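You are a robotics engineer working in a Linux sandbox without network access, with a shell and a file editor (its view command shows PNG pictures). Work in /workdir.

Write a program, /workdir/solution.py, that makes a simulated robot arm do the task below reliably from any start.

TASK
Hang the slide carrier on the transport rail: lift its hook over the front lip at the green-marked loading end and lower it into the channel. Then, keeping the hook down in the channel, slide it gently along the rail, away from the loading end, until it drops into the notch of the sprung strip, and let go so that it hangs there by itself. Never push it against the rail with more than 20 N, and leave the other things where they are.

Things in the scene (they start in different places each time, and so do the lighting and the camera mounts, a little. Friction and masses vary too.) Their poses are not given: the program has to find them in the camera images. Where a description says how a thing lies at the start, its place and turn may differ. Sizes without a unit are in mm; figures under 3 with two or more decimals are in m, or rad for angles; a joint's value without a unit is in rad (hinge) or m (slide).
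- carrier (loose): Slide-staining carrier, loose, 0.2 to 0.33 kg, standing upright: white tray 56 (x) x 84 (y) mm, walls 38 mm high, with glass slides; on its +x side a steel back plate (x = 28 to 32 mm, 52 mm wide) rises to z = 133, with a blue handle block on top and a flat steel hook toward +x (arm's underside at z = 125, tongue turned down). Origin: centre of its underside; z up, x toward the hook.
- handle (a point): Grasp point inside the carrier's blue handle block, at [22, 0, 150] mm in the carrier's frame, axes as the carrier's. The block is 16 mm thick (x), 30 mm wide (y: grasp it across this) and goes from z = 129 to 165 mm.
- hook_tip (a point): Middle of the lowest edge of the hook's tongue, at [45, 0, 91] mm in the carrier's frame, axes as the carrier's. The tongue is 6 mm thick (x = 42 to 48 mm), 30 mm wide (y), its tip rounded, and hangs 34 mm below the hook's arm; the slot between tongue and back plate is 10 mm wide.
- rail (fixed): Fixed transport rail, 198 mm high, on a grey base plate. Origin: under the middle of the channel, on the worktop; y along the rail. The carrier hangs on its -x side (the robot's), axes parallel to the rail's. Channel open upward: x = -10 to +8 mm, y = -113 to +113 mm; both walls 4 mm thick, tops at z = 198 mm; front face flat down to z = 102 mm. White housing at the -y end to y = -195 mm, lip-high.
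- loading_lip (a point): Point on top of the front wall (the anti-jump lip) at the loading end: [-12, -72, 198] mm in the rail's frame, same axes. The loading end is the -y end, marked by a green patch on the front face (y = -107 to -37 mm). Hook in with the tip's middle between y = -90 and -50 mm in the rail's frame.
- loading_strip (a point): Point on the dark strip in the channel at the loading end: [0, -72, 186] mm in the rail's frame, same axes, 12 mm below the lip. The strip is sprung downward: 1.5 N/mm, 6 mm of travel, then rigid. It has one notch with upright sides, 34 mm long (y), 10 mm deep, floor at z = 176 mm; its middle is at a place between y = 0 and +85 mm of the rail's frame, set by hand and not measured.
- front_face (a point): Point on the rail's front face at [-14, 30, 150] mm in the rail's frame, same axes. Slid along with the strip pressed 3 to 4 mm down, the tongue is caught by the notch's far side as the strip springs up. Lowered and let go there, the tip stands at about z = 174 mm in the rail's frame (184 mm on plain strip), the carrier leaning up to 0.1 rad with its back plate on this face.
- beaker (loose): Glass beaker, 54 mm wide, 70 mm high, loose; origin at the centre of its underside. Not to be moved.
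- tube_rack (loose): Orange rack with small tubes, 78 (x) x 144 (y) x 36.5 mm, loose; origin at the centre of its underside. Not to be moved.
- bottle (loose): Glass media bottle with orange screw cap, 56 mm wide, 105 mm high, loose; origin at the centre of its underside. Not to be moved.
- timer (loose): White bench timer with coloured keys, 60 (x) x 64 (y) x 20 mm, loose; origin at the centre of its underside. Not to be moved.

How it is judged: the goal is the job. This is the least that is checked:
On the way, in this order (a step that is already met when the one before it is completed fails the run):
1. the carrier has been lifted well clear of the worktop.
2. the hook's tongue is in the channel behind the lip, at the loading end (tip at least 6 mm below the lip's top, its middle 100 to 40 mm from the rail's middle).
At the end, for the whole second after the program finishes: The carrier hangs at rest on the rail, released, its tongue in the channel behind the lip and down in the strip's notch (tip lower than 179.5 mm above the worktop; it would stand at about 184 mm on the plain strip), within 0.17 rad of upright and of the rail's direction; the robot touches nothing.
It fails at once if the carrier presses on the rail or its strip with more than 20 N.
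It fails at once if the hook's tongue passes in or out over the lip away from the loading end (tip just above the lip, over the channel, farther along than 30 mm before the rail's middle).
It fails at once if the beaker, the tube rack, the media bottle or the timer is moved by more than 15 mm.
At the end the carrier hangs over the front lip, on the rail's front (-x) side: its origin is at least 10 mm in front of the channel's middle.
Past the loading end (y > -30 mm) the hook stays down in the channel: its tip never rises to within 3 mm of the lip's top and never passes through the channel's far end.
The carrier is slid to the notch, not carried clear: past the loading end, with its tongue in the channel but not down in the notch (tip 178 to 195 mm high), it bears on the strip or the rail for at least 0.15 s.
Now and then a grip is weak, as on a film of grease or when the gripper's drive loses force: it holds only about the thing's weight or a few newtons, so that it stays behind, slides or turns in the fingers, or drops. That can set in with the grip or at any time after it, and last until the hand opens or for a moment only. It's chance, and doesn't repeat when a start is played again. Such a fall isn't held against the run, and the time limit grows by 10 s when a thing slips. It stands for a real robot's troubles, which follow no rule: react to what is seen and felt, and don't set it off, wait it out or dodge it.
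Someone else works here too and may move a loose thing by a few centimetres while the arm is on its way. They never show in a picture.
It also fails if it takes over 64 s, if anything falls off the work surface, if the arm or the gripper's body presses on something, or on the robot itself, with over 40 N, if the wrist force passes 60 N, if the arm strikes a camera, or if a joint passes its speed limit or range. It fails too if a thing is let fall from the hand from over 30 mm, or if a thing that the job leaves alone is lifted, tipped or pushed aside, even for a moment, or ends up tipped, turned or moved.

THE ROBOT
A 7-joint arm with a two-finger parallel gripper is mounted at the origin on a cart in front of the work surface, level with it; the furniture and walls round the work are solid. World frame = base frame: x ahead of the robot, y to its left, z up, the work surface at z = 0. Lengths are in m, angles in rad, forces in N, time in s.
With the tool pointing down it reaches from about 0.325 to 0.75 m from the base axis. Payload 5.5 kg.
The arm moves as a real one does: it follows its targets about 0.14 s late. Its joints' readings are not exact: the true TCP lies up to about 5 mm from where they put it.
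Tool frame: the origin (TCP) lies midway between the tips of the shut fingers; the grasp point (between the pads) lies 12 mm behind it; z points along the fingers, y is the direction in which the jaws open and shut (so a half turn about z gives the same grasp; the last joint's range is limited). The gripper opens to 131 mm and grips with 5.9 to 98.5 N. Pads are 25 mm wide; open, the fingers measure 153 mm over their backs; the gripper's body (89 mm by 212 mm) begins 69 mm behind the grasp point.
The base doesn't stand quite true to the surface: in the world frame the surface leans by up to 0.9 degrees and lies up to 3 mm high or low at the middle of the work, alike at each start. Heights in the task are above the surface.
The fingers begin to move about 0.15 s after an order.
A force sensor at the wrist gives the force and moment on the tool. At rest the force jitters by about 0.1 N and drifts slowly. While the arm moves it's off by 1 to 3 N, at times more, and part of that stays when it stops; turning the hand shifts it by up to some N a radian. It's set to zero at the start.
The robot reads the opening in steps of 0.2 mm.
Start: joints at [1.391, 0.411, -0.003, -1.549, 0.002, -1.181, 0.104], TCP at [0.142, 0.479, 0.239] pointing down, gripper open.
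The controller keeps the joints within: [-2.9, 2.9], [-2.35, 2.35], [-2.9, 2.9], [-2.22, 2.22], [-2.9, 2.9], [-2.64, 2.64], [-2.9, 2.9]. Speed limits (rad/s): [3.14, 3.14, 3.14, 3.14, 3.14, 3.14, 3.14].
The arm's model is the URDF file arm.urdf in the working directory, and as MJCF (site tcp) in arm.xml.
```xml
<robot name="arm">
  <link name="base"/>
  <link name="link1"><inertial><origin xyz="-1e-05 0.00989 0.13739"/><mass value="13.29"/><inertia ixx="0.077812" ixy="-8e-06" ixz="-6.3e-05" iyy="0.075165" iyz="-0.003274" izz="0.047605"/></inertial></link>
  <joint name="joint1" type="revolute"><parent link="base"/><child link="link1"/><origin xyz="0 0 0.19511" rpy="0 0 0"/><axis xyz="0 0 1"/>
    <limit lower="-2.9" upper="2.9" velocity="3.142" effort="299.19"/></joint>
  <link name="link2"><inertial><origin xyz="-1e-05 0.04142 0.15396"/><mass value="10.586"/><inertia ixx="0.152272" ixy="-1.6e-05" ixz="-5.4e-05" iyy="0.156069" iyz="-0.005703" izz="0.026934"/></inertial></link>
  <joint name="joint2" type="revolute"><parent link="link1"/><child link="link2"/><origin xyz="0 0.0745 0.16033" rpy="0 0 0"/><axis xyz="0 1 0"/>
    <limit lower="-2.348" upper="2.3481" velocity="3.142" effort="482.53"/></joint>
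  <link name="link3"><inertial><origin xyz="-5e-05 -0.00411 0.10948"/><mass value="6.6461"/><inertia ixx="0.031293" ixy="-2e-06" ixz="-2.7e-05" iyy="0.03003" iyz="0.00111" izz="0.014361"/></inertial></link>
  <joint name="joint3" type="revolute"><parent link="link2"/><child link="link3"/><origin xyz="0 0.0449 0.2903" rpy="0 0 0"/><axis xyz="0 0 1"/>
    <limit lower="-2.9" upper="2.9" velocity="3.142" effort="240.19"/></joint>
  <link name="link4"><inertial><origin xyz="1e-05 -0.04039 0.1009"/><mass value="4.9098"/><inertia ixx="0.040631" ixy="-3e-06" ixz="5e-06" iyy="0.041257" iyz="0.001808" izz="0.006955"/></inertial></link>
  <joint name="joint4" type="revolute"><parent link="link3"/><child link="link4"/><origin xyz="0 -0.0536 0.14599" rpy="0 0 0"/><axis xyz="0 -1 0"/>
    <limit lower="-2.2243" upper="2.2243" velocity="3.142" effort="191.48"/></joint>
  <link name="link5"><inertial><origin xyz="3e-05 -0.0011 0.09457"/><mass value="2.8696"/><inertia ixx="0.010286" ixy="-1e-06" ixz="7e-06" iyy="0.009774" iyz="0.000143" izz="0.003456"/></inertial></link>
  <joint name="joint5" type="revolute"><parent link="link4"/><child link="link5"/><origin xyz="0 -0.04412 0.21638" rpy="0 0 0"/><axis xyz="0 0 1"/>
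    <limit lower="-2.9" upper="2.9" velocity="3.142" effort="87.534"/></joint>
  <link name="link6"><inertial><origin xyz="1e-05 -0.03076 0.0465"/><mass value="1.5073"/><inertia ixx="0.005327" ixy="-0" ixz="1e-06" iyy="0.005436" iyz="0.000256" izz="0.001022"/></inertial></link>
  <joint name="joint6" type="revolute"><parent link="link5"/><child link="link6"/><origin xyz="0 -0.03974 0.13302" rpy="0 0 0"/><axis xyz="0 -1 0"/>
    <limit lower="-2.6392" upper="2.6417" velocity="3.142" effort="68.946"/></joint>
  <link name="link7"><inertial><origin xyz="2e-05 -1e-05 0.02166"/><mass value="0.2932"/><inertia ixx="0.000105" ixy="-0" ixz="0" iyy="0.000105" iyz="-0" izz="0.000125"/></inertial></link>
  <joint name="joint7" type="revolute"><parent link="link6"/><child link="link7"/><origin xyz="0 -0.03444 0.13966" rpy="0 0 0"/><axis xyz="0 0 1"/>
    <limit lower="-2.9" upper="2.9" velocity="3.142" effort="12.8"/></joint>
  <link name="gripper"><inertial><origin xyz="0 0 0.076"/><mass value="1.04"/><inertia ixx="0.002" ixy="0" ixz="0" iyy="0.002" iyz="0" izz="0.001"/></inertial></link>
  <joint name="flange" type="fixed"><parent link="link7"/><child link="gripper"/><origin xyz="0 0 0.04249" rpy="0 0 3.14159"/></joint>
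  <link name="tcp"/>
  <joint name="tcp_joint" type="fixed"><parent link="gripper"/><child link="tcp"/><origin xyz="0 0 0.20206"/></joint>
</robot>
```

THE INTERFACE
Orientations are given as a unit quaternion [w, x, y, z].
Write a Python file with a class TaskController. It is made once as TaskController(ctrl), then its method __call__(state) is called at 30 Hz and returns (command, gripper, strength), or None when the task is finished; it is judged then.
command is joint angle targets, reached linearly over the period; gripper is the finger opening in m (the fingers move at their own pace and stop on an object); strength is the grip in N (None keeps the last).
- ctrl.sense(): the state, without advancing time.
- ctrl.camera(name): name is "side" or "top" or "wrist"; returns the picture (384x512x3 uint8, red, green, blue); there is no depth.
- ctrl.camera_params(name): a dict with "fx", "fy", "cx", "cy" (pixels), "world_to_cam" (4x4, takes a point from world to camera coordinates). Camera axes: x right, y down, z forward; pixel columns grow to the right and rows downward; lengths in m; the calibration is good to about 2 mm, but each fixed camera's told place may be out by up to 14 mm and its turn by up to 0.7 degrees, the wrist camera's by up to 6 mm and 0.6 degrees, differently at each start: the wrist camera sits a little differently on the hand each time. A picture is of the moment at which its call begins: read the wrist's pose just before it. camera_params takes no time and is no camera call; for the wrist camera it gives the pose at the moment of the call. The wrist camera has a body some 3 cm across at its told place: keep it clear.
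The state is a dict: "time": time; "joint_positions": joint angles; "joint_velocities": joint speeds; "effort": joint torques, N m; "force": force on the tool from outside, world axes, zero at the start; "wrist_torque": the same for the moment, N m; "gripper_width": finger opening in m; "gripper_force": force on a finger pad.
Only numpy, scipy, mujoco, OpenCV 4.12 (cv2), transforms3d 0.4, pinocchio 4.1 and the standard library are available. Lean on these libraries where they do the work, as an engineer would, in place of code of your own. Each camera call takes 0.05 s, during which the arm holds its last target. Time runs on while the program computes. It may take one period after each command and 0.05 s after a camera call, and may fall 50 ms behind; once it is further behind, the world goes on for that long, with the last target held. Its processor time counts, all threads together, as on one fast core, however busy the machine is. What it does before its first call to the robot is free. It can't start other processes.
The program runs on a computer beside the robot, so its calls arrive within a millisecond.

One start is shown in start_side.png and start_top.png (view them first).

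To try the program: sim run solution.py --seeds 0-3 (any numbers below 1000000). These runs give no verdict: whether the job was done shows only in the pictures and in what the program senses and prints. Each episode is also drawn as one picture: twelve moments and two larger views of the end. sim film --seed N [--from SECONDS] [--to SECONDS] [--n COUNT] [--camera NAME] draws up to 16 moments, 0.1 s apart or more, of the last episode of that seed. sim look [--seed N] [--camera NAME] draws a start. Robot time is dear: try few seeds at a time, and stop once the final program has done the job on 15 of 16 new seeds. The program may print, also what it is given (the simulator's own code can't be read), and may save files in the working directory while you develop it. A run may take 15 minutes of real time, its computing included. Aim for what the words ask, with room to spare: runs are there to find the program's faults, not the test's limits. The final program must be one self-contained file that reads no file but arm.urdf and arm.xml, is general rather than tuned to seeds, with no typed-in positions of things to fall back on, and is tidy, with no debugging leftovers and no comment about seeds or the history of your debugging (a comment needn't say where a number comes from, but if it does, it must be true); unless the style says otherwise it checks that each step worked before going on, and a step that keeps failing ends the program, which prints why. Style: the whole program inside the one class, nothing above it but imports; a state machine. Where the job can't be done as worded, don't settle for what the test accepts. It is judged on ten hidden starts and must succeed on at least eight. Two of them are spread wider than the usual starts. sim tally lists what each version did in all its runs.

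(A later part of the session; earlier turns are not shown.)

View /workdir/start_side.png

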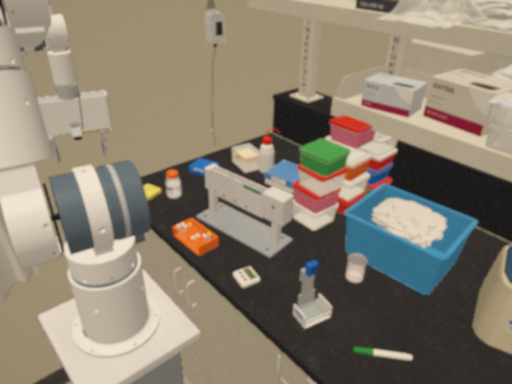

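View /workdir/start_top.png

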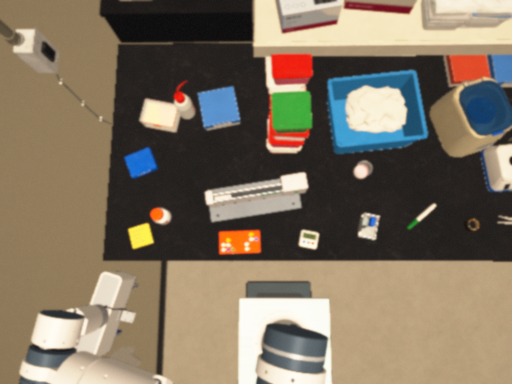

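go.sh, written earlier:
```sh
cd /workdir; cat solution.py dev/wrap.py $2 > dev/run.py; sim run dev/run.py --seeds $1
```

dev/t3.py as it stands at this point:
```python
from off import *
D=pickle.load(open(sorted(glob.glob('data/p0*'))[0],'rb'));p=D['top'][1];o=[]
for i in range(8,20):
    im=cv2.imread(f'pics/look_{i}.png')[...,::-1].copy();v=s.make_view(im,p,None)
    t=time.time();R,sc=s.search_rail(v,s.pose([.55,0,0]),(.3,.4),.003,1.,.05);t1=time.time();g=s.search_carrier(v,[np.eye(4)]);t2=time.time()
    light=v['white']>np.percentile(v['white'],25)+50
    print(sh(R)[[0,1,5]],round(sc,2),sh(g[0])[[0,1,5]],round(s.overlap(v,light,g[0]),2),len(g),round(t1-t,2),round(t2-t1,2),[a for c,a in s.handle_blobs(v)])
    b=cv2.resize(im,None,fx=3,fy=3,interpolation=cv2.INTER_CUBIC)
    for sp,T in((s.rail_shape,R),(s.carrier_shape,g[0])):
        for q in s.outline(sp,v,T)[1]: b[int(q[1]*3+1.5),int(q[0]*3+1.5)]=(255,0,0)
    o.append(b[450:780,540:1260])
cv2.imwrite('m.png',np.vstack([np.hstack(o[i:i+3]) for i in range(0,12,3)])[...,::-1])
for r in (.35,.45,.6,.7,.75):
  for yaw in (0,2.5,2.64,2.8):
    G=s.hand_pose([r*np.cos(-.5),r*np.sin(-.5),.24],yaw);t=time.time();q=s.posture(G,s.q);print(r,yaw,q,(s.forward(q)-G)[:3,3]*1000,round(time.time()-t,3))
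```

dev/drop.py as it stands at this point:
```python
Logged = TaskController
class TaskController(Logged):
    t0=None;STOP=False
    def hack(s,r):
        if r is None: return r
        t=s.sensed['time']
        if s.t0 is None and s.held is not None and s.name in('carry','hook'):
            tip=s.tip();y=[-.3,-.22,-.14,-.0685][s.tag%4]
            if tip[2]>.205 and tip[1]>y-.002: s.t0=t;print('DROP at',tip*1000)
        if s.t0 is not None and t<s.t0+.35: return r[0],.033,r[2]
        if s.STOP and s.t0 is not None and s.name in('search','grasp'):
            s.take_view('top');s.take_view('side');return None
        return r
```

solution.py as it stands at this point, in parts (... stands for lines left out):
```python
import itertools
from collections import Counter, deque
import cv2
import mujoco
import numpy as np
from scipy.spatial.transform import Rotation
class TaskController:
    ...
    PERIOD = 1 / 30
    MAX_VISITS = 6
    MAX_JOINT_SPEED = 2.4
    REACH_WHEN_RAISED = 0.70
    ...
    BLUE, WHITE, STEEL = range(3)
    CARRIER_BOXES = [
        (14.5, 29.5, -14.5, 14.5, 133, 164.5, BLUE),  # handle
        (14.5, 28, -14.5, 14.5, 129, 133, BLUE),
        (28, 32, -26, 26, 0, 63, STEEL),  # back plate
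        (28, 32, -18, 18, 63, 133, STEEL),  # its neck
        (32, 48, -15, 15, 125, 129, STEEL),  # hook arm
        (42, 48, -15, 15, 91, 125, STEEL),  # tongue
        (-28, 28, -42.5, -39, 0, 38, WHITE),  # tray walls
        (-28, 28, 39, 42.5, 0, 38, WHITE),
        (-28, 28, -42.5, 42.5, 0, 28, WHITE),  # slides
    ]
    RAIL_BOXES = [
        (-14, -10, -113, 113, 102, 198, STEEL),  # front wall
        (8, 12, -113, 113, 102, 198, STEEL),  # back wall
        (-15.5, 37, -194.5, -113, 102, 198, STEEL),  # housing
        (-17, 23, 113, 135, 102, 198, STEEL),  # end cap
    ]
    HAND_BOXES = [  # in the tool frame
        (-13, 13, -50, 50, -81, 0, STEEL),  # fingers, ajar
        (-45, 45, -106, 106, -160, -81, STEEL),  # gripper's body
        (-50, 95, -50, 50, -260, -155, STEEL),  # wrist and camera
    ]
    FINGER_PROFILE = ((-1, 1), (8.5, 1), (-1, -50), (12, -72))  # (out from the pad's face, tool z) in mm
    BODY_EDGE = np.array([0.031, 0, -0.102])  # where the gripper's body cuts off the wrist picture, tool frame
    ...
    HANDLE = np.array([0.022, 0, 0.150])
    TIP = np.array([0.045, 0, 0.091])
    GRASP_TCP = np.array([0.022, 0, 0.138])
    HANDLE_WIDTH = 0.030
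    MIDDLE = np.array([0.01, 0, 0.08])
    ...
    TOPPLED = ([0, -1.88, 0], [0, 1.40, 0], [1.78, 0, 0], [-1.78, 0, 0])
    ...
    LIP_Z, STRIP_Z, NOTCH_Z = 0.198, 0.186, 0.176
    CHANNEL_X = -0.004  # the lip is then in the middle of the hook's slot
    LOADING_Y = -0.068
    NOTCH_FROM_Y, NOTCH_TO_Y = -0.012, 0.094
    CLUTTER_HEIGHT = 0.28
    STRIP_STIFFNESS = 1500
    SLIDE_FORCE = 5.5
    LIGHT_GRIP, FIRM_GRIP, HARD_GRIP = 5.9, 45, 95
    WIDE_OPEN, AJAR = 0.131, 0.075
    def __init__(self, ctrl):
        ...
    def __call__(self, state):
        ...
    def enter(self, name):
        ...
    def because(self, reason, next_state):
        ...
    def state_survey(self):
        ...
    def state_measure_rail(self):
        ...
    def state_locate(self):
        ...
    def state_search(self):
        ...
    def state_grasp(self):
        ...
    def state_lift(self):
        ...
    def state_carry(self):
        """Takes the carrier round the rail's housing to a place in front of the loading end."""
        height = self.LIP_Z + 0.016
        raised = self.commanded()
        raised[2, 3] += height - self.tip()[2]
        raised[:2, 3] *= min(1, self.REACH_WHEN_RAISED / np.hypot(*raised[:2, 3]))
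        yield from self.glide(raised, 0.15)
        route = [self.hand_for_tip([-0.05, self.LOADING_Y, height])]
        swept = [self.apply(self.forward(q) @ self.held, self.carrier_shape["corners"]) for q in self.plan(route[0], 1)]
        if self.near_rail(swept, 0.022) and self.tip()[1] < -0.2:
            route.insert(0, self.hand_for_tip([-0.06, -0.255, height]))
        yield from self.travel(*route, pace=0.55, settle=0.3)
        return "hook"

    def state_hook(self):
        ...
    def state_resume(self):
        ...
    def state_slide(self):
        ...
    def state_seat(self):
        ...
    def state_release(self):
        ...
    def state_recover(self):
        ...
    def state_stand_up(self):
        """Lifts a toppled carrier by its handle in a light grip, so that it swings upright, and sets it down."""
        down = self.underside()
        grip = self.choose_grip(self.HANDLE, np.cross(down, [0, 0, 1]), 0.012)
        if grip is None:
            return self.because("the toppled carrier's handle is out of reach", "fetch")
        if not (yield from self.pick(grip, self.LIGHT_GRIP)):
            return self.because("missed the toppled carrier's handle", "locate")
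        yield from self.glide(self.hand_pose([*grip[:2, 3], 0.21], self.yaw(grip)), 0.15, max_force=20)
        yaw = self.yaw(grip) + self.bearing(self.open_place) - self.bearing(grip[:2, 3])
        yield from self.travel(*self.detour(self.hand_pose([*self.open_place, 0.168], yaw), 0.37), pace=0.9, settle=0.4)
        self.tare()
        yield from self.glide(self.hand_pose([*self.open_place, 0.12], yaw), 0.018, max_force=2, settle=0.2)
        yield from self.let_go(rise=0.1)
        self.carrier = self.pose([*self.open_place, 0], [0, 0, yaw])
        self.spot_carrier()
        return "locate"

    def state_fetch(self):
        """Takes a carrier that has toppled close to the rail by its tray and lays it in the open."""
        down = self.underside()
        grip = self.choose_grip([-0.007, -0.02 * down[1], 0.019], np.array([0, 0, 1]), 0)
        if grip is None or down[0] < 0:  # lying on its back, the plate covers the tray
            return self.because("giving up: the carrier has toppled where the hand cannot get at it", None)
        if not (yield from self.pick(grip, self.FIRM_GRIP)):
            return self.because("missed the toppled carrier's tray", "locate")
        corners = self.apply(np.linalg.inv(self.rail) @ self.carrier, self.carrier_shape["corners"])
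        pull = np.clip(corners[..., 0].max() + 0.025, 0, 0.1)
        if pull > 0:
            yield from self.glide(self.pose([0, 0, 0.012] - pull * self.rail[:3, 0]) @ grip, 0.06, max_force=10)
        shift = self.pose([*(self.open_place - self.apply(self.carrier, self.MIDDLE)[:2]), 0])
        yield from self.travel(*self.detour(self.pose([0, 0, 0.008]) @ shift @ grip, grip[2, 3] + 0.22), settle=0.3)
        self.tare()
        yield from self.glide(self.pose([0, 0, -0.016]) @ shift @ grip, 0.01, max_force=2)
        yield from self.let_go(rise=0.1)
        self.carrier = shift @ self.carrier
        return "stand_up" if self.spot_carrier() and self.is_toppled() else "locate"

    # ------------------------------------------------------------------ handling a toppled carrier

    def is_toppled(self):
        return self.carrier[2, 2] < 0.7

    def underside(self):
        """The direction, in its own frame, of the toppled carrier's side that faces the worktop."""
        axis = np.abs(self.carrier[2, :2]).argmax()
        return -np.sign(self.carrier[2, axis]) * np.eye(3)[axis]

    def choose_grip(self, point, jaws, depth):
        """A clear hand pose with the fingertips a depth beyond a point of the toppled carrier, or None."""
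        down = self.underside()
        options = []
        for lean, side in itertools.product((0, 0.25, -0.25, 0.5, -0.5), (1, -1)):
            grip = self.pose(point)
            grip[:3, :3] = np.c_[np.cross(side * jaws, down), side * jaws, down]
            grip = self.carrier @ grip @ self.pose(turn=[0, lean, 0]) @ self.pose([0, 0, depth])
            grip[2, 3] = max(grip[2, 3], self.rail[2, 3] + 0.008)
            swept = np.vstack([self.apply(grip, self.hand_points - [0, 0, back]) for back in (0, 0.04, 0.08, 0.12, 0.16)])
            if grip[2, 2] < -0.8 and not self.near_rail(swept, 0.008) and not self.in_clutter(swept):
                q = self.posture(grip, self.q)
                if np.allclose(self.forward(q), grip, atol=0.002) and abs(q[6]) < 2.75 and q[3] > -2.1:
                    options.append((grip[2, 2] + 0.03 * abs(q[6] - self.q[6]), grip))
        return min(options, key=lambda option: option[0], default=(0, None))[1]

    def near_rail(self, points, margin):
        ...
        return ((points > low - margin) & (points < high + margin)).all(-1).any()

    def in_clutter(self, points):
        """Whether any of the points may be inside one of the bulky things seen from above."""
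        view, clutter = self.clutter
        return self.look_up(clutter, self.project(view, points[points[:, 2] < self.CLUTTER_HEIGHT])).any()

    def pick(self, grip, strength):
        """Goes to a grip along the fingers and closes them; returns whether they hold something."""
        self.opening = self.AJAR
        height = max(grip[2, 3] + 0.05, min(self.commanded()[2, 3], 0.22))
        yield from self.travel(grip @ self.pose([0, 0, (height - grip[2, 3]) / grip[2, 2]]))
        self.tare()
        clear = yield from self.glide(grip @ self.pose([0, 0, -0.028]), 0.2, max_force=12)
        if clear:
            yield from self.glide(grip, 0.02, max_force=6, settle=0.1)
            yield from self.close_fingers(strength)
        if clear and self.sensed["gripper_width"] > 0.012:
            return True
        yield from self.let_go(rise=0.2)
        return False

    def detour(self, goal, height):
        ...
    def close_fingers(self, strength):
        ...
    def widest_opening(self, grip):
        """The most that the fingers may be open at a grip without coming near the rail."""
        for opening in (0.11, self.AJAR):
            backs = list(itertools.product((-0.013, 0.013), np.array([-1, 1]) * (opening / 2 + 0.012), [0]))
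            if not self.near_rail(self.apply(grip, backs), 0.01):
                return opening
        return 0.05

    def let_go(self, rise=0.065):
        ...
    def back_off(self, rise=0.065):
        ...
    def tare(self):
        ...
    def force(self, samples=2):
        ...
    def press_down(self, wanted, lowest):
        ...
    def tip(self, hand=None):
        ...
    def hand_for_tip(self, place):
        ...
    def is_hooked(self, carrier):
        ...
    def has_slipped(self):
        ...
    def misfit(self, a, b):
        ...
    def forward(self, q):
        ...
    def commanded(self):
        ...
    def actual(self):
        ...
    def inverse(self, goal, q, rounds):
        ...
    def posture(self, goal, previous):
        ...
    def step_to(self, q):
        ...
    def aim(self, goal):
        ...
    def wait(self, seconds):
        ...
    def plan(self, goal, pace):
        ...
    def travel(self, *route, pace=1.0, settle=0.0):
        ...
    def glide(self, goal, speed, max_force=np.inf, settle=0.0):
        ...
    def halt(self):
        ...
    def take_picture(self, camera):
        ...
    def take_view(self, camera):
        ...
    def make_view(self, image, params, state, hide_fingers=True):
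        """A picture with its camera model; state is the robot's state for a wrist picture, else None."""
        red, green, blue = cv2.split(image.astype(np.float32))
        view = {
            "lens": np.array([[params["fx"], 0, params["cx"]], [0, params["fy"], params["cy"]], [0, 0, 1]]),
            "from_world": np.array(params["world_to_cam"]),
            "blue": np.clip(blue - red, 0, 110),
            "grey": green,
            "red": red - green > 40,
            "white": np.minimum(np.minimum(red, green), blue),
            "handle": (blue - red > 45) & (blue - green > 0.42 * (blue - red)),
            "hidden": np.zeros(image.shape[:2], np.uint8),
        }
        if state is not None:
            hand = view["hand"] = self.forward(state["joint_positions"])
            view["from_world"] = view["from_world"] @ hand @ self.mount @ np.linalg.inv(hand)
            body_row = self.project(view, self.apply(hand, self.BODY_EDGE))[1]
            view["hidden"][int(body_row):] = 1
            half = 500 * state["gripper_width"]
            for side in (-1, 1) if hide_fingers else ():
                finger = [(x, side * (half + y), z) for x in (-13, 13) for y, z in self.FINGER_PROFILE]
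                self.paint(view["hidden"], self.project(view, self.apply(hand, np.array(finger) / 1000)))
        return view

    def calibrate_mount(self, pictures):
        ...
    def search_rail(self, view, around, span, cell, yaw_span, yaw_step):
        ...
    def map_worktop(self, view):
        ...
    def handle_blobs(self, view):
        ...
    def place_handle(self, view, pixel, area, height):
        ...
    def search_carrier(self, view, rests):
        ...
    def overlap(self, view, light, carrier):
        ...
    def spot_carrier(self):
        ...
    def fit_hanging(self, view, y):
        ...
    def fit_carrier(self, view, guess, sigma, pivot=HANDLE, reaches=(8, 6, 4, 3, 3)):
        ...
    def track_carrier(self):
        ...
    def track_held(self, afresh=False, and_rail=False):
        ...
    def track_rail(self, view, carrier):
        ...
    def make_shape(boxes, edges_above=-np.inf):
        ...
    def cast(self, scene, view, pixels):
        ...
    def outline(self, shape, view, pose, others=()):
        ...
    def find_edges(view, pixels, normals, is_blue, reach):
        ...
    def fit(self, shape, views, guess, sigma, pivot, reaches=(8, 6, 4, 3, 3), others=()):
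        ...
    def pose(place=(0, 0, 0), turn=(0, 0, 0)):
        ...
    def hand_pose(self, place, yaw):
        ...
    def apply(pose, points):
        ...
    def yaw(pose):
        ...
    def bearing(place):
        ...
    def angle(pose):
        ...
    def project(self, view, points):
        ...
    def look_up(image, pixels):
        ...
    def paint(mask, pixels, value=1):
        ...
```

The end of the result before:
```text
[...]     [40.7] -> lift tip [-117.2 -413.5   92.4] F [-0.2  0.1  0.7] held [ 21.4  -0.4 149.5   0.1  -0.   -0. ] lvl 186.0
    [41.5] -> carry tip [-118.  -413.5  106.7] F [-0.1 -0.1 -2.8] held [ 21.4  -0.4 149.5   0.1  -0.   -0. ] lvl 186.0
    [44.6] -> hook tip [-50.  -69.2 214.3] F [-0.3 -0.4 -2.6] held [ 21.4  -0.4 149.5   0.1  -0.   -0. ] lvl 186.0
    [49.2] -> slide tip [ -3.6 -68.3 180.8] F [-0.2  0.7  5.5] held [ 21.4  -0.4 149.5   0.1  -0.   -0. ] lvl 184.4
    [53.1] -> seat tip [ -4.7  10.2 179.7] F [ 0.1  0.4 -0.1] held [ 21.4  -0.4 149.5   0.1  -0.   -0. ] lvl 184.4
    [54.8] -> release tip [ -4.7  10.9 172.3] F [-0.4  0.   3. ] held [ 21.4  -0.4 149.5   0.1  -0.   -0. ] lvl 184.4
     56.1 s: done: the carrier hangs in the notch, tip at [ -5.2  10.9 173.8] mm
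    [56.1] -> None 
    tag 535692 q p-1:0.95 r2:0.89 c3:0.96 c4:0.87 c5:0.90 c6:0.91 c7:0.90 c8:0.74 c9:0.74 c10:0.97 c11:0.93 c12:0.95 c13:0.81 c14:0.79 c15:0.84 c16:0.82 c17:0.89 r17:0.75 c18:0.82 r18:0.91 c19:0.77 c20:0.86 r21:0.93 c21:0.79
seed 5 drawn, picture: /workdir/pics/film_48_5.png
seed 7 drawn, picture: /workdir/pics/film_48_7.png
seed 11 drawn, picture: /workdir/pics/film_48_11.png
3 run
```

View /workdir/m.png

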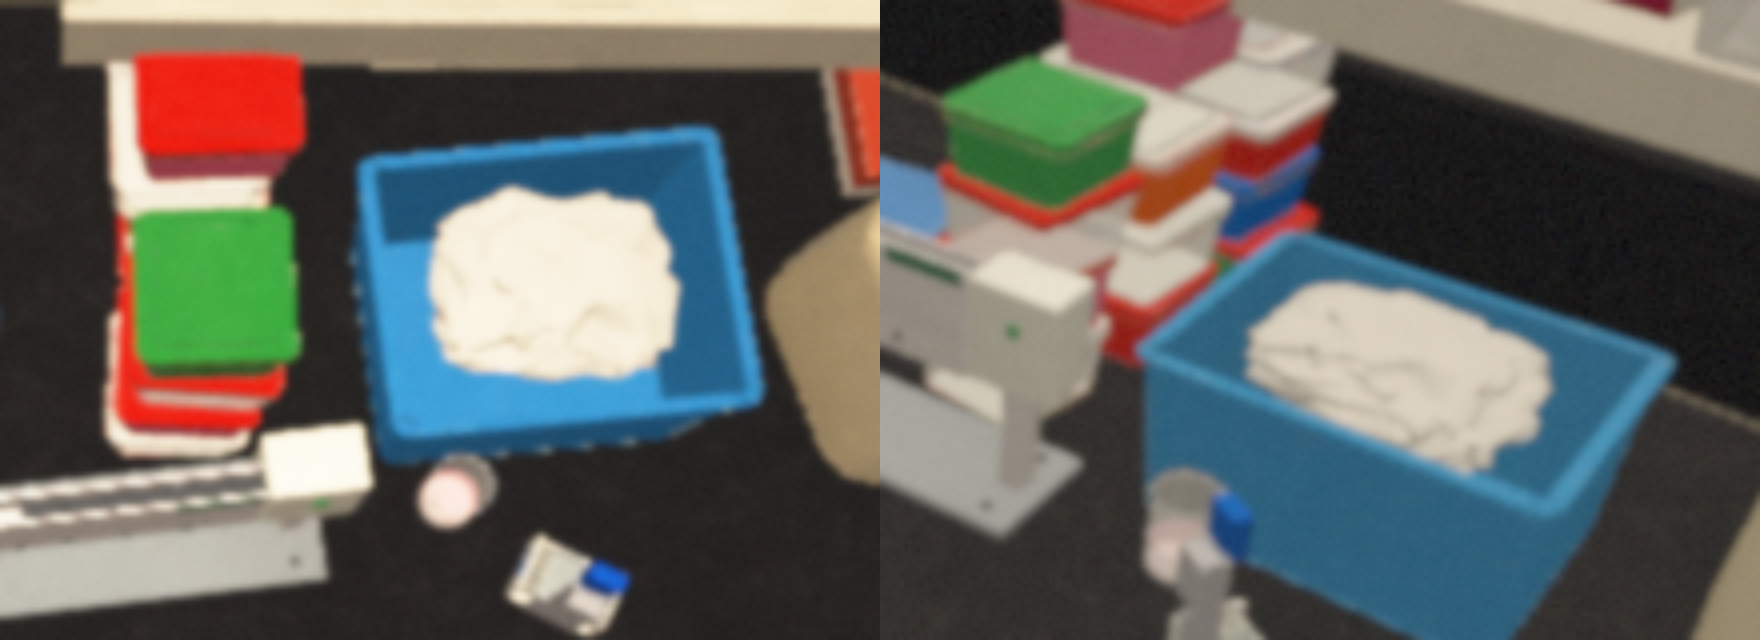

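```bash
cd /workdir; dev/py "
D=pickle.load(open(sorted(glob.glob('data/p0*'))[0],'rb'));P=[(lambda v:v['lens']@v['from_world'][:3])(s.make_view(*D[n],None)) for n in('top','side')]
for a,b in (((388,437),(1137,350)),((765,403),(1552,515)),((140,362),(943,100)),((300,358),(1065,147))):
  X=cv2.triangulatePoints(P[0],P[1],np.array([a[0]/4+240,a[1]/4+40]),np.array([(b[0]-880)/4+280,b[1]/4+110]));print((X[:3]/X[3]).ravel()*1000)
sheet(532970,[8,9,10],crop=(0,300,60,480),S=1);a=cv2.imread('m.png')
sheet(519006,[8,9,10,11,12,13],crop=(0,300,60,480),S=1);cv2.imwrite('m.png',cv2.resize(np.vstack([a,cv2.imread('m.png')]),None,fx=1.4,fy=1.4))
L,V,F=load(519006)
for st,q,n,f,tip,_ in L[::6]:
  if 20<st['time']<31.5: print(round(st['time'],1),n,sh(s.forward(st['joint_positions'])),st['force'],round(st['gripper_width']*1000,1),round(st['gripper_force'],1))
print(max((np.linalg.norm(l[0]['force']),l[0]['time'],l[2]) for l in L))
"
```

View /workdir/m.png

```text
[ 666.38 -176.18  134.68]
[ 688.4  -487.27  146.27]
[687.57  40.16 262.93]
[690.07 -81.7  263.17]
20.1 stand_up [435.71 269.85 199.45 172.23  12.1   91.43] [-0.46  0.65  0.86] 75.0 0.0
20.3 stand_up [440.65 261.08 162.09 172.34  12.23  91.41] [-0.79  0.25  0.53] 75.0 0.0
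20.5 stand_up [446.15 253.2  124.44 172.33  12.23  91.42] [-0.44  0.04  0.31] 75.0 0.0
20.7 stand_up [451.68 245.33  86.72 172.32  12.23  91.43] [-0.17 -0.21 -0.09] 75.0 0.0
20.9 stand_up [456.75 237.24  49.49 172.37  12.27  91.44] [-0.18  0.86 -0.56] 75.0 0.0
21.1 stand_up [457.97 231.92  32.54 172.51  12.38  91.31] [-0.2  -0.11 -0.7 ] 75.0 0.0
21.3 stand_up [459.28 231.56  31.42 172.32  12.23  91.18] [-0.06  0.31  0.18] 75.0 0.0
21.5 stand_up [459.2  229.56  26.83 172.42  12.31  91.13] [-0.44  0.01  0.23] 75.0 0.0
21.7 stand_up [459.62 228.42  22.82 172.44  12.34  91.11] [-0.09  0.06  0.17] 75.0 0.0
21.9 stand_up [460.1  227.52  18.98 172.45  12.34  91.1 ] [-0.03 -0.06  0.34] 75.0 0.0
22.1 stand_up [460.61 226.68  15.18 172.45  12.34  91.1 ] [-0.17  0.06  0.13] 75.0 0.0
22.3 stand_up [461.13 225.85  11.39 172.45  12.34  91.1 ] [-0.   -0.39  0.06] 75.0 0.0
22.5 stand_up [461.66 225.03   7.61 172.45  12.34  91.1 ] [ 0.03 -0.1  -0.09] 75.0 0.0
22.7 stand_up [461.96 224.7    5.67 172.45  12.37  91.13] [-4.95  2.64 15.5 ] 75.0 7.8
22.9 stand_up [461.73 224.64   5.6  172.47  12.37  91.11] [-9.8   3.78 16.61] 74.2 7.9
23.1 stand_up [460.25 224.52   5.16 172.59  12.42  91.17] [-15.86   6.03  22.86] 71.0 11.5
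23.3 stand_up [460.37 224.53   5.19 172.58  12.41  91.16] [-15.27   5.57  22.28] 71.1 11.2
23.5 stand_up [460.5  224.51   5.22 172.57  12.4   91.14] [-15.02   6.04  22.03] 71.5 11.1
23.7 stand_up [460.4  224.53   5.2  172.58  12.41  91.16] [-15.15   5.82  22.14] 71.3 11.2
23.9 stand_up [460.33 224.5    5.17 172.58  12.41  91.15] [-15.08   6.48  22.9 ] 71.1 11.6
24.1 stand_up [459.63 218.04  16.05 172.59  13.25  90.84] [-0.51 -2.22 -2.66] 19.1 4.9
24.3 stand_up [458.46 215.38  82.14 171.64  14.5   90.36] [ 0.51 -0.47 -2.52] 16.7 5.9
24.5 stand_up [462.01 215.29 191.94 170.72  14.86  89.45] [-0.86  0.42 -3.42] 16.1 5.9
24.7 stand_up [462.27 218.87 297.28 171.3   13.97  89.82] [-1.17 -0.93 -0.67] 16.0 5.9
24.9 stand_up [462.2  218.33 355.32 172.18  13.14  90.33] [-0.32 -0.36 -0.63] 16.0 5.9
25.1 stand_up [460.3  220.67 366.07 172.72  12.84  90.87] [-0.29  0.22 -2.89] 16.0 5.9
25.3 stand_up [461.45 216.59 369.56 172.66  12.27  90.21] [ 0.05  1.46 -2.37] 16.0 5.9
25.5 stand_up [462.27 182.94 370.55 173.31  11.73  86.62] [-0.15  0.72 -3.08] 16.0 5.9
25.7 stand_up [466.32 119.43 371.13 174.23  10.47  79.72] [ 0.9   1.31 -2.72] 16.0 5.9
25.9 stand_up [471.65  29.06 371.64 175.48   8.65  69.96] [ 1.48  1.55 -2.02] 16.0 5.9
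26.1 stand_up [476.46 -76.09 374.18 176.54   6.28  58.63] [ 0.74 -1.22 -1.67] 16.0 5.9
26.3 stand_up [ 481.27 -179.72  373.72  177.88    4.12   47.57] [-1.03 -1.72 -2.67] 16.0 5.9
26.5 stand_up [ 485.1  -267.48  373.02  178.88    2.23   38.4 ] [ 0.6  -1.56 -2.92] 16.0 5.9
26.7 stand_up [ 487.5  -327.34  371.87  179.54    0.93   32.29] [-0.11 -1.5  -2.12] 16.0 5.9
26.9 stand_up [ 488.99 -355.54  371.14  179.84    0.27   29.57] [ 0.05 -1.38 -2.09] 16.0 5.9
27.1 stand_up [ 491.98 -359.06  370.89  179.92   -0.     29.16] [ 0.8  -0.42 -2.3 ] 16.0 5.9
27.3 stand_up [ 494.58 -360.45  352.97  179.81   -0.08   29.15] [ 1.04 -0.16 -1.22] 16.0 5.9
27.5 stand_up [ 495.25 -359.61  290.66  179.92   -0.15   29.2 ] [-0.55  0.68 -2.83] 16.0 5.9
27.7 stand_up [ 495.08 -358.55  215.11 -179.98   -0.19   29.21] [ 0.4  -0.42 -4.58] 16.0 5.9
27.9 stand_up [ 493.96 -357.59  173.13 -179.75   -0.1    29.21] [-0.13 -0.33 -4.44] 16.0 5.9
28.1 stand_up [ 494.68 -359.36  169.73  179.92   -0.19   29.13] [-0.03 -0.21 -2.21] 16.0 5.9
28.3 stand_up [ 493.62 -359.68  169.2   179.91   -0.09   29.08] [ 0.3  -0.01 -2.18] 16.0 5.9
28.5 stand_up [ 493.21 -359.4   167.84  179.97   -0.02   29.1 ] [-0.03 -0.24 -2.22] 16.0 5.9
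28.7 stand_up [ 492.96 -359.37  164.7   180.      0.     29.09] [-0.13 -0.48 -2.67] 16.0 5.9
28.9 stand_up [ 492.89 -359.41  161.07  180.      0.01   29.08] [-0.05 -0.29 -2.53] 16.0 5.9
29.1 stand_up [ 492.99 -359.21  157.45 -179.99   -0.02   29.07] [ 0.15 -0.16 -2.3 ] 16.0 5.9
29.3 stand_up [ 492.96 -359.27  153.87 -179.99   -0.02   29.06] [-0.01 -0.32 -2.53] 16.0 5.9
29.5 stand_up [ 492.95 -359.29  150.27 -179.99   -0.02   29.06] [ 0.26 -0.19 -2.31] 16.0 5.9
29.7 stand_up [ 492.94 -359.31  146.68 -179.99   -0.02   29.08] [ 0.03 -0.31 -2.54] 16.0 5.9
29.9 stand_up [ 493.37 -360.2   146.19  179.87   -0.04   29.06] [-0.22  0.29  7.23] 16.1 5.9
30.1 stand_up [ 493.28 -360.08  145.91  179.89   -0.04   29.06] [ 0.3  -0.42  0.57] 49.1 0.0
30.3 stand_up [ 492.98 -359.81  145.63  179.95   -0.01   29.06] [ 0.48 -0.88  0.24] 59.8 0.0
30.5 stand_up [ 491.09 -358.73  164.07 -179.64    0.22   29.06] [ 0.73 -0.67  0.54] 60.0 0.0
30.7 stand_up [ 492.15 -359.44  202.36 -179.85    0.11   29.05] [ 0.3  -0.43 -0.29] 60.0 0.0
30.9 stand_up [ 492.81 -360.04  236.45  179.98    0.03   29.03] [ 0.21 -0.46  1.3 ] 60.0 0.0
31.1 stand_up [ 492.31 -359.61  244.2  -179.96    0.05   29.03] [ 0.11 -0.35 -0.31] 65.1 0.0
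31.3 locate [ 492.53 -359.76  245.46  179.98    0.02   29.03] [ 0.15 -0.22 -0.12] 108.7 0.0
(np.float64(29.26584443314335), 22.925, 'stand_up')
```

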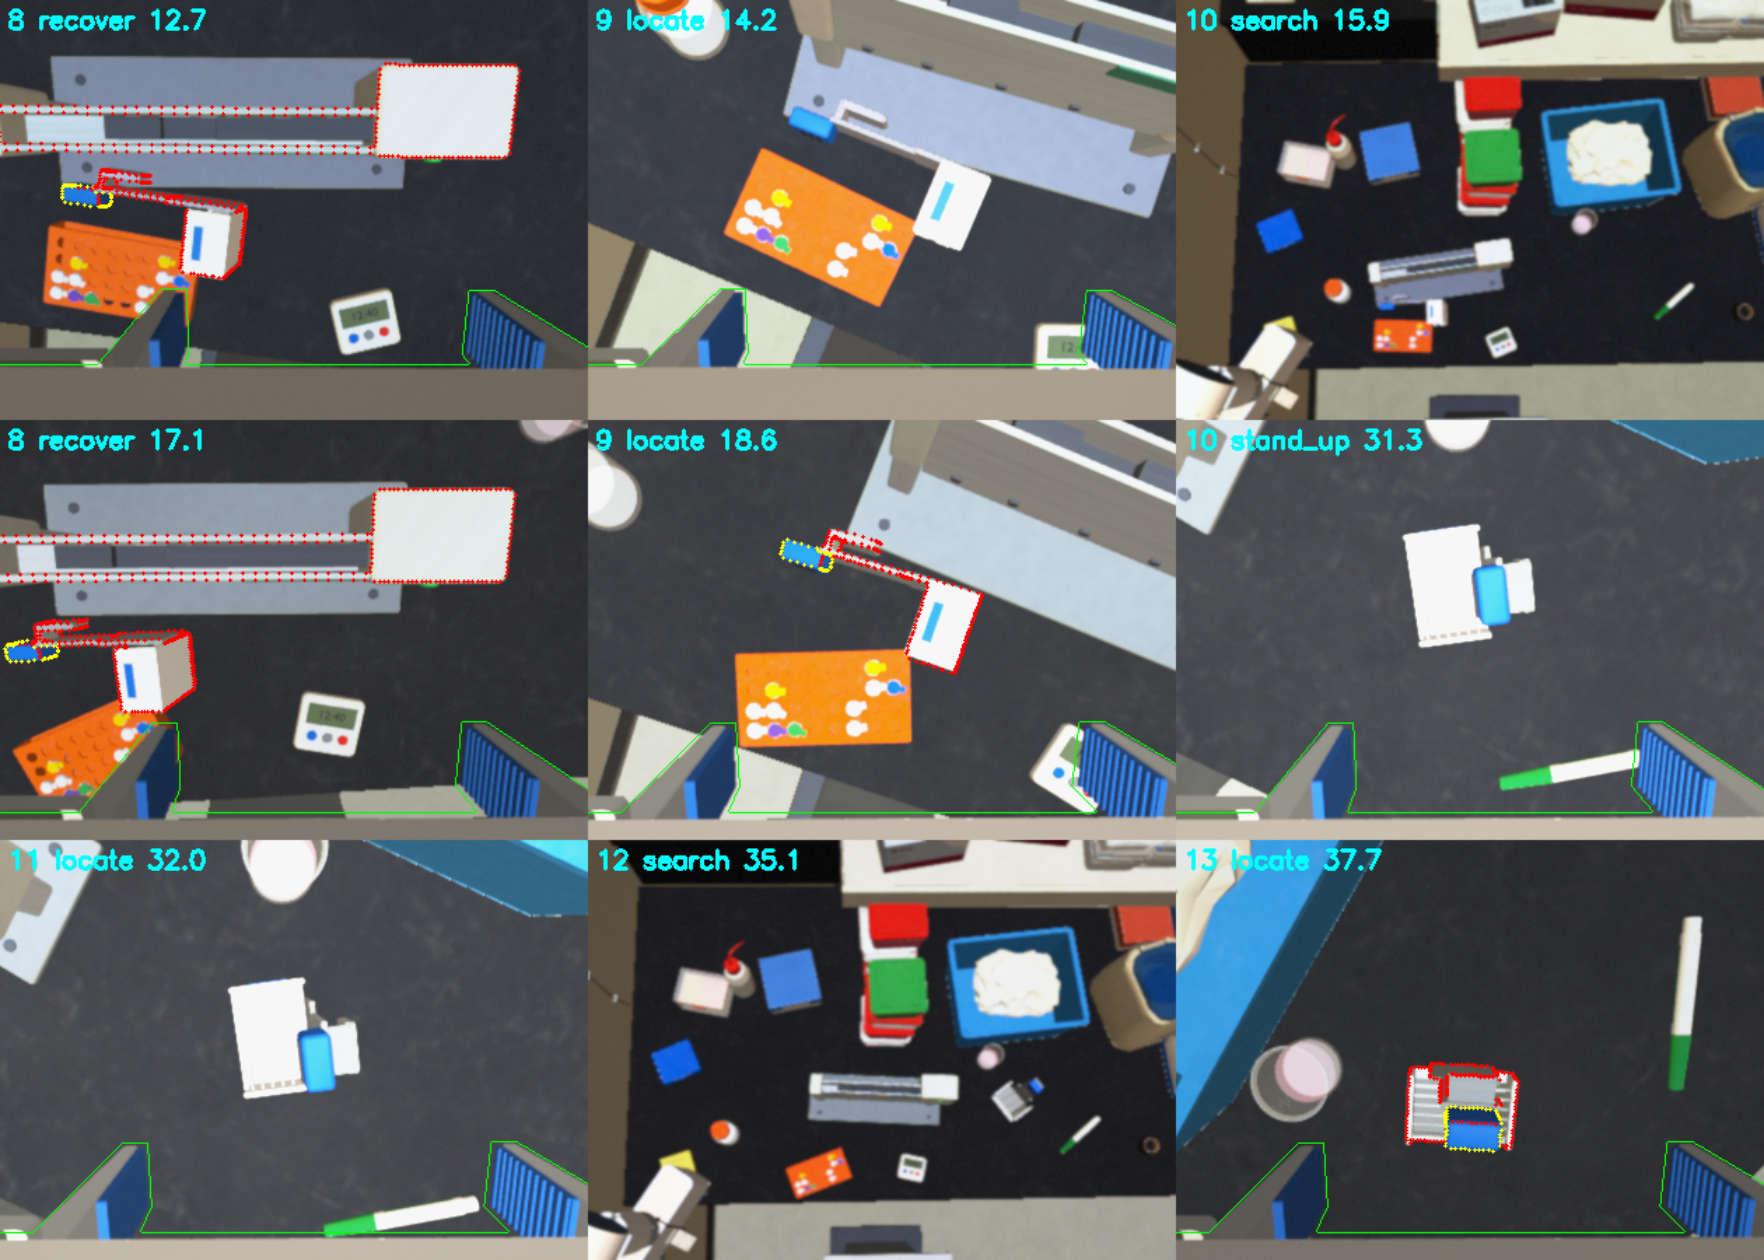

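```bash
cd /workdir; python3 - <<'E'
s=open('solution.py').read()
def rep(a,b):
    global s
    assert s.count(a)==1,(a,s.count(a));s=s.replace(a,b)
def between(a,b,new):
    global s
    i=s.index(a);j=s.index(b,i);s=s[:i]+new+s[j:]
rep('''            "handle": (blue - red > 45) & (blue - green > 0.42 * (blue - red)),
''','''            # Where the blue channel is overexposed, the handle turns cyan.
            "handle": (blue - red > 45) & (red < 0.65 * blue) & ((blue - green > 0.4 * (blue - red)) | (blue > 235)),
''')
rep('''        down = self.underside()
        grip = self.choose_grip(self.HANDLE, np.cross(down, [0, 0, 1]), 0.012)''','''        grip = self.choose_grip(self.HANDLE, np.cross(self.carrier[2, :3], [0, 0, 1]), 0.012)''')
rep("self.pick(grip, self.LIGHT_GRIP)","self.pick(grip, 0.055, self.LIGHT_GRIP)")
rep("self.pick(grip, self.FIRM_GRIP)","self.pick(grip, self.AJAR, self.FIRM_GRIP)")
rep('''        down = self.underside()
        grip = self.choose_grip([-0.007, -0.02 * down[1], 0.019], np.array([0, 0, 1]), 0)
        if grip is None or down[0] < 0:  # lying on its back, the plate covers the tray''','''        up = self.carrier[2, :3]
        grip = self.choose_grip([-0.007, 0.02 * up[1], 0.019], np.array([0, 0, 1]), 0)
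        if grip is None or up[0] > 0.7:  # lying on its back, the plate covers the tray''')
between("    def underside","    def choose_grip","")
rep('''        down = self.underside()
        options = []
        for lean, side in itertools.product((0, 0.25, -0.25, 0.5, -0.5), (1, -1)):
            grip = self.pose(point)
            grip[:3, :3] = np.c_[np.cross(side * jaws, down), side * jaws, down]
''','''        across = np.cross(self.carrier[2, :3], jaws)
        across, jaws = across / np.linalg.norm(across), jaws / np.linalg.norm(jaws)
        options = []
        for lean, side in itertools.product((0, 0.25, -0.25, 0.5, -0.5), (1, -1)):
            grip = self.pose(point)
            grip[:3, :3] = np.c_[side * across, side * jaws, np.cross(across, jaws)]
''')
rep("            grip[2, 3] = max(grip[2, 3], self.rail[2, 3] + 0.008)\n","            grip[2, 3] += max(0, self.rail[2, 3] + 0.007 - self.apply(grip, self.hand_points)[:, 2].min())\n")
rep("def pick(self, grip, strength):","def pick(self, grip, opening, strength):")
rep('''hold something."""
        self.opening = self.AJAR''','''hold something."""
        self.opening = opening''')
rep("            yield from self.glide(grip, 0.02, max_force=6, settle=0.1)\n","""            if not (yield from self.glide(grip, 0.02, max_force=5, settle=0.1)):
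                yield from self.glide(self.pose([0, 0, 0.003]) @ self.commanded(), 0.02)
""")
rep('''            if not self.near_rail(self.apply(grip, backs), 0.01):''','''            backs = self.apply(grip, backs)
            if not self.near_rail(backs, 0.01) and not self.in_clutter(backs):''')
rep("without coming near the rail.","without coming near the rail or the clutter.")
rep('''        yield from self.glide(raised, 0.15)
''','''        yield from self.glide(raised, 0.15)
        if self.in_clutter(np.array([[raised[0, 3] + 0.07, raised[1, 3], 0.13]])):
            yield from self.glide(self.pose([-0.04, 0, 0]) @ raised, 0.1)  # room for the tray to swing round
''')
open('solution.py','w').write(s)
E
dev/py "
for tag,idx in ((532970,(8,9)),(519006,(3,4,8,9,10,11,13)),(535692,(3,8,9,10,11,21))):
  L,V,F=load(tag);s.rail=L[-1][5];s.sensed=L[0][0]
  v=s.make_view(*V[0][:3]);s.carrier=s.search_carrier(v,s.upright)[0];s.map_worktop(v)
  for i in idx:
    v=mk(V,i);s.take_view=lambda n:v;s.q=V[i][2]['joint_positions'];ok=s.spot_carrier();print(tag,i,ok,sh(s.carrier))
    if s.is_toppled():
      up=s.carrier[2,:3]
      for g in (s.choose_grip(s.HANDLE,np.cross(up,[0,0,1]),.012),s.choose_grip([-0.007, 0.02 * up[1], 0.019], np.array([0, 0, 1]), 0)): print('   ',None if g is None else sh(g))
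p=pickle.load(open(sorted(glob.glob('data/p0*'))[0],'rb'))['top'][1]
for i in range(8,20):
    v=s.make_view(cv2.imread(f'pics/look_{i}.png')[...,::-1].copy(),p,None);g=s.search_carrier(v,s.upright);print(sh(g[0])[[0,1,5]],len(g),end='; ')
"; sed -i 's/y=\[-.3,-.22,-.14,-.0685\]\[s.tag%4\]/y=[-.3,-.6,-.14,-.25][s.tag%4]/' dev/drop.py; bash dev/go.sh 5,12,13 dev/drop.py
```

```text
532970 8 True [415.93 102.86  42.9  -97.46   3.66   1.06]
    None
    [409.64 124.15  60.47 172.56  -0.     1.54]
532970 9 True [420.96 102.45  36.05 -96.4   -8.05   3.28]
    None
    [410.4  122.96  52.34 173.67   0.     2.38]
519006 3 True [ 508.16 -405.63   -0.25   -0.03    0.53 -167.78]
519006 4 True [ 507.78 -405.73   -1.54   -0.16    0.46 -167.79]
519006 8 True [ 437.57   80.03   45.89 -101.85    0.29    0.62]
    [457.86 224.09   5.61 180.    14.32  90.68]
    [430.4  102.57  61.18 168.15   0.     0.68]
519006 9 True [ 441.4    79.36   45.67 -102.45   -7.37    2.71]
    [460.47 223.93   5.61 180.    14.32  91.09]
    [ 431.5   101.65   59.47 -167.66    0.   -178.91]
519006 10 True [ 530.62 -322.5     0.06    0.09   -0.17  -53.32]
519006 11 True [ 530.76 -322.47   -0.1     0.21   -0.23  -53.26]
519006 13 True [ 529.34 -321.32   -3.57   -0.08   -0.35  -53.75]
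535692 3 True [ 499.55 -389.62   -3.08    0.18   -0.18 -133.99]
535692 8 True [458.52 -89.52  14.02 -85.35   8.5  -25.42]
    None
    None
535692 9 True [ 466.17 -105.76   43.91  -98.21   -7.52  -21.13]
    None
    None
535692 10 True [ 350.84 -390.04   50.09 -102.07   -0.27  -22.54]
    [ 427.52 -263.05    6.83  180.      0.     67.4 ]
    [ 353.   -366.39   65.21  167.93    0.    -22.6 ]
535692 11 True [ 373.33 -316.26   -2.69    0.39   -0.37  -29.55]
535692 21 True [538.71  69.35  76.36  -0.3   -4.85  -7.61]
[ 567.77 -359.03  160.  ] 36; [ 502.41 -350.28   40.  ] 36; [ 445.36 -230.59   50.  ] 44; [ 532.27 -285.93   70.  ] 31; [ 486.09 -147.02   50.  ] 115; [ 422.42 -237.89   50.  ] 77; [ 461.65 -284.14  140.  ] 34; [ 537.11 -379.39 -160.  ] 36; [ 564.41 -340.6    50.  ] 55; [ 477.51 -238.84  -30.  ] 36; [ 541.22 -257.07 -100.  ] 36; [ 488.27 -389.77 -130.  ] 41; seed 5: ran (15.72 s, 0.5 s of it while the program computed)
  peaks (forces smoothed over 0.04 s; joint_speed as a share of its limit): {'wrist_N': 3.64, 'joint_speed': 0.66}
  printed:
    [0.0] -> survey 
    [0.1] -> measure_rail 
    [2.8] -> locate 
    [4.4] -> grasp 
    [7.3] -> lift tip [-126.7 -338.2   93. ] F [-0.4  0.2  0. ] held [ 21.5   0.  149.3   0.    0.   -0. ] lvl 186.0
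    [8.1] -> carry tip [-127.2 -337.7  107.3] F [-0.2  0.1 -2.7] held [ 21.5   0.  149.3   0.    0.   -0. ] lvl 186.0
    DROP at [ -69.  -139.5  215.8]
     10.9 s: the grip feels weak; squeezing harder
     11.3 s: the carrier has left the fingers
    [11.3] -> recover tip [-50.6 -71.3 217.1] F [-0.1  0.4 -0.3] held [ 21.5   0.  149.3   0.    0.   -0. ] lvl 186.0
    [12.8] -> locate 
    [14.1] -> stand_up 
     14.1 s: the toppled carrier's handle is out of reach
    [14.1] -> fetch 
     14.1 s: giving up: the carrier has toppled where the hand cannot get at it
    [14.1] -> None 
    tag 532970 q p-1:0.88 r2:0.92 c3:0.95 c4:0.94 c5:0.87 c6:0.88 c7:0.87 c8:0.78 c9:0.84
seed 12: ran (54.98 s, 0.47 s of it while the program computed)
  peaks (forces smoothed over 0.04 s; joint_speed as a share of its limit): {'wrist_N': 23.61, 'joint_speed': 0.69}
  printed:
    [0.0] -> survey 
    [0.1] -> measure_rail 
    [2.8] -> locate 
    [6.0] -> grasp 
    [8.9] -> lift tip [ -80.2 -480.    94.5] F [-0.1 -0.3 -0.7] held [ 22.4   0.  150.4   0.1   0.1  -0. ] lvl 186.0
    [9.7] -> carry tip [ -81.  -480.   108.8] F [-0.   0.2 -3.6] held [ 22.4   0.  150.4   0.1   0.1  -0. ] lvl 186.0
    DROP at [ -59.7 -250.4  215.2]
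     13.6 s: the grip feels weak; squeezing harder
     14.0 s: the carrier has left the fingers
    [14.0] -> recover tip [ -52.4 -166.9  215.7] F [ 0.1  0.6 -0.7] held [ 22.4   0.  150.4   0.1   0.1  -0. ] lvl 186.0
     15.6 s: the carrier is not under the hand
    [15.6] -> search 
    [18.2] -> locate 
    [19.8] -> stand_up 
    [32.1] -> locate 
    [33.8] -> grasp 
    [36.7] -> lift tip [   6.3 -443.4   95.3] F [-0.1 -0.2 -0.6] held [ 21.9   0.1 150.1   0.    0.    0. ] lvl 186.0
    [37.5] -> carry tip [   6.  -443.   109.6] F [-0.2  0.1 -3.3] held [ 21.9   0.1 150.1   0.    0.    0. ] lvl 186.0
    [41.0] -> hook tip [-50.  -69.1 214.2] F [-0.1  0.3 -3.2] held [ 21.9   0.1 150.1   0.    0.    0. ] lvl 186.0
    [45.4] -> slide tip [ -3.9 -68.  183.1] F [-1.2  0.1  5.5] held [ 21.9   0.1 150.1   0.    0.    0. ] lvl 186.7
    [50.5] -> seat tip [ -4.7  27.8 182. ] F [ 0.2  0.5 -0.1] held [ 21.9   0.1 150.1   0.    0.    0. ] lvl 186.7
    [52.2] -> release tip [ -4.5  27.9 174.4] F [-0.2  0.6  2.8] held [ 21.9   0.1 150.1   0.    0.    0. ] lvl 186.7
     53.6 s: done: the carrier hangs in the notch, tip at [ -6.2  27.7 171.7] mm
    [53.6] -> None 
    tag 534031 q p-1:0.69 r2:0.92 c3:0.97 c4:0.85 c5:0.90 c6:0.91 c7:0.90 c8:0.22 c10:0.85 c11:0.95 c12:0.96 c13:0.86 c14:0.81 c15:0.81 c16:0.81 c17:0.92 r17:0.99 c18:0.88 r18:0.99 c19:0.87 c20:0.90 r21:0.93 c21:0.74
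seed 13: ran (52.87 s, 0.33 s of it while the program computed)
  peaks (forces smoothed over 0.04 s; joint_speed as a share of its limit): {'wrist_N': 6.74, 'joint_speed': 0.69}; upsets: ['carrier was moved 32 mm at 4.4 s']
  printed:
    [0.0] -> survey 
    [0.1] -> measure_rail 
    [2.8] -> locate 
    [5.4] -> grasp 
    [8.2] -> lift tip [ -79.2 -466.8   92.5] F [-0.4 -0.1  0. ] held [ 21.9   0.2 150.2   0.1   0.1   0. ] lvl 186.0
    [9.0] -> carry tip [ -79.1 -465.9  106.5] F [-0.4 -0.2 -2.6] held [ 21.9   0.2 150.2   0.1   0.1   0. ] lvl 186.0
    DROP at [ -80.4 -470.2  207. ]
     10.2 s: the grip feels weak; squeezing harder
     10.6 s: the carrier has left the fingers
    [10.6] -> recover tip [ -78.8 -466.9  215.9] F [-0.3 -0.5 -0.4] held [ 21.9   0.2 150.2   0.1   0.1   0. ] lvl 186.0
    [12.1] -> locate 
    [14.9] -> stand_up 
    [27.3] -> locate 
    [29.0] -> grasp 
    [31.9] -> lift tip [ -39.8 -475.5   93.6] F [-0.3  0.4  0.1] held [ 21.9   0.1 149.9   0.    0.1   0. ] lvl 186.0
    [32.7] -> carry tip [ -40.2 -475.2  107.8] F [ 0.1  0.1 -2.7] held [ 21.9   0.1 149.9   0.    0.1   0. ] lvl 186.0
    [37.9] -> hook tip [-50.1 -68.8 214.2] F [-0.4  0.8 -2.6] held [ 21.9   0.1 149.9   0.    0.1   0. ] lvl 186.0
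    [42.3] -> slide tip [ -3.8 -68.1 183.1] F [-0.8  0.   5.4] held [ 21.9   0.1 149.9   0.    0.1   0. ] lvl 186.6
    [48.5] -> seat tip [ -4.9  45.1 182.1] F [-0.5 -0.4 -0.2] held [ 21.9   0.1 149.9   0.    0.1   0. ] lvl 186.6
    [50.2] -> release tip [ -5.   45.4 174.9] F [-0.6  0.1  2.8] held [ 21.9   0.1 149.9   0.    0.1   0. ] lvl 186.6
     51.5 s: done: the carrier hangs in the notch, tip at [ -5.5  44.5 173.5] mm
    [51.5] -> None 
    tag 529909 q p-1:0.91 r2:0.81 c3:0.97 c4:0.86 c5:0.87 c6:0.79 c7:0.78 c8:0.94 c9:0.86 c10:0.85 c11:0.99 c12:0.85 c13:0.81 c14:0.78 c15:0.78 c16:0.88 r16:0.93 c17:0.81 r17:1.00 c18:0.77 c19:0.80 r20:0.94 c20:0.78
seed 5 drawn, picture: /workdir/pics/film_51_5.png
seed 12 drawn, picture: /workdir/pics/film_51_12.png
seed 13 drawn, picture: /workdir/pics/film_51_13.png
3 run
```

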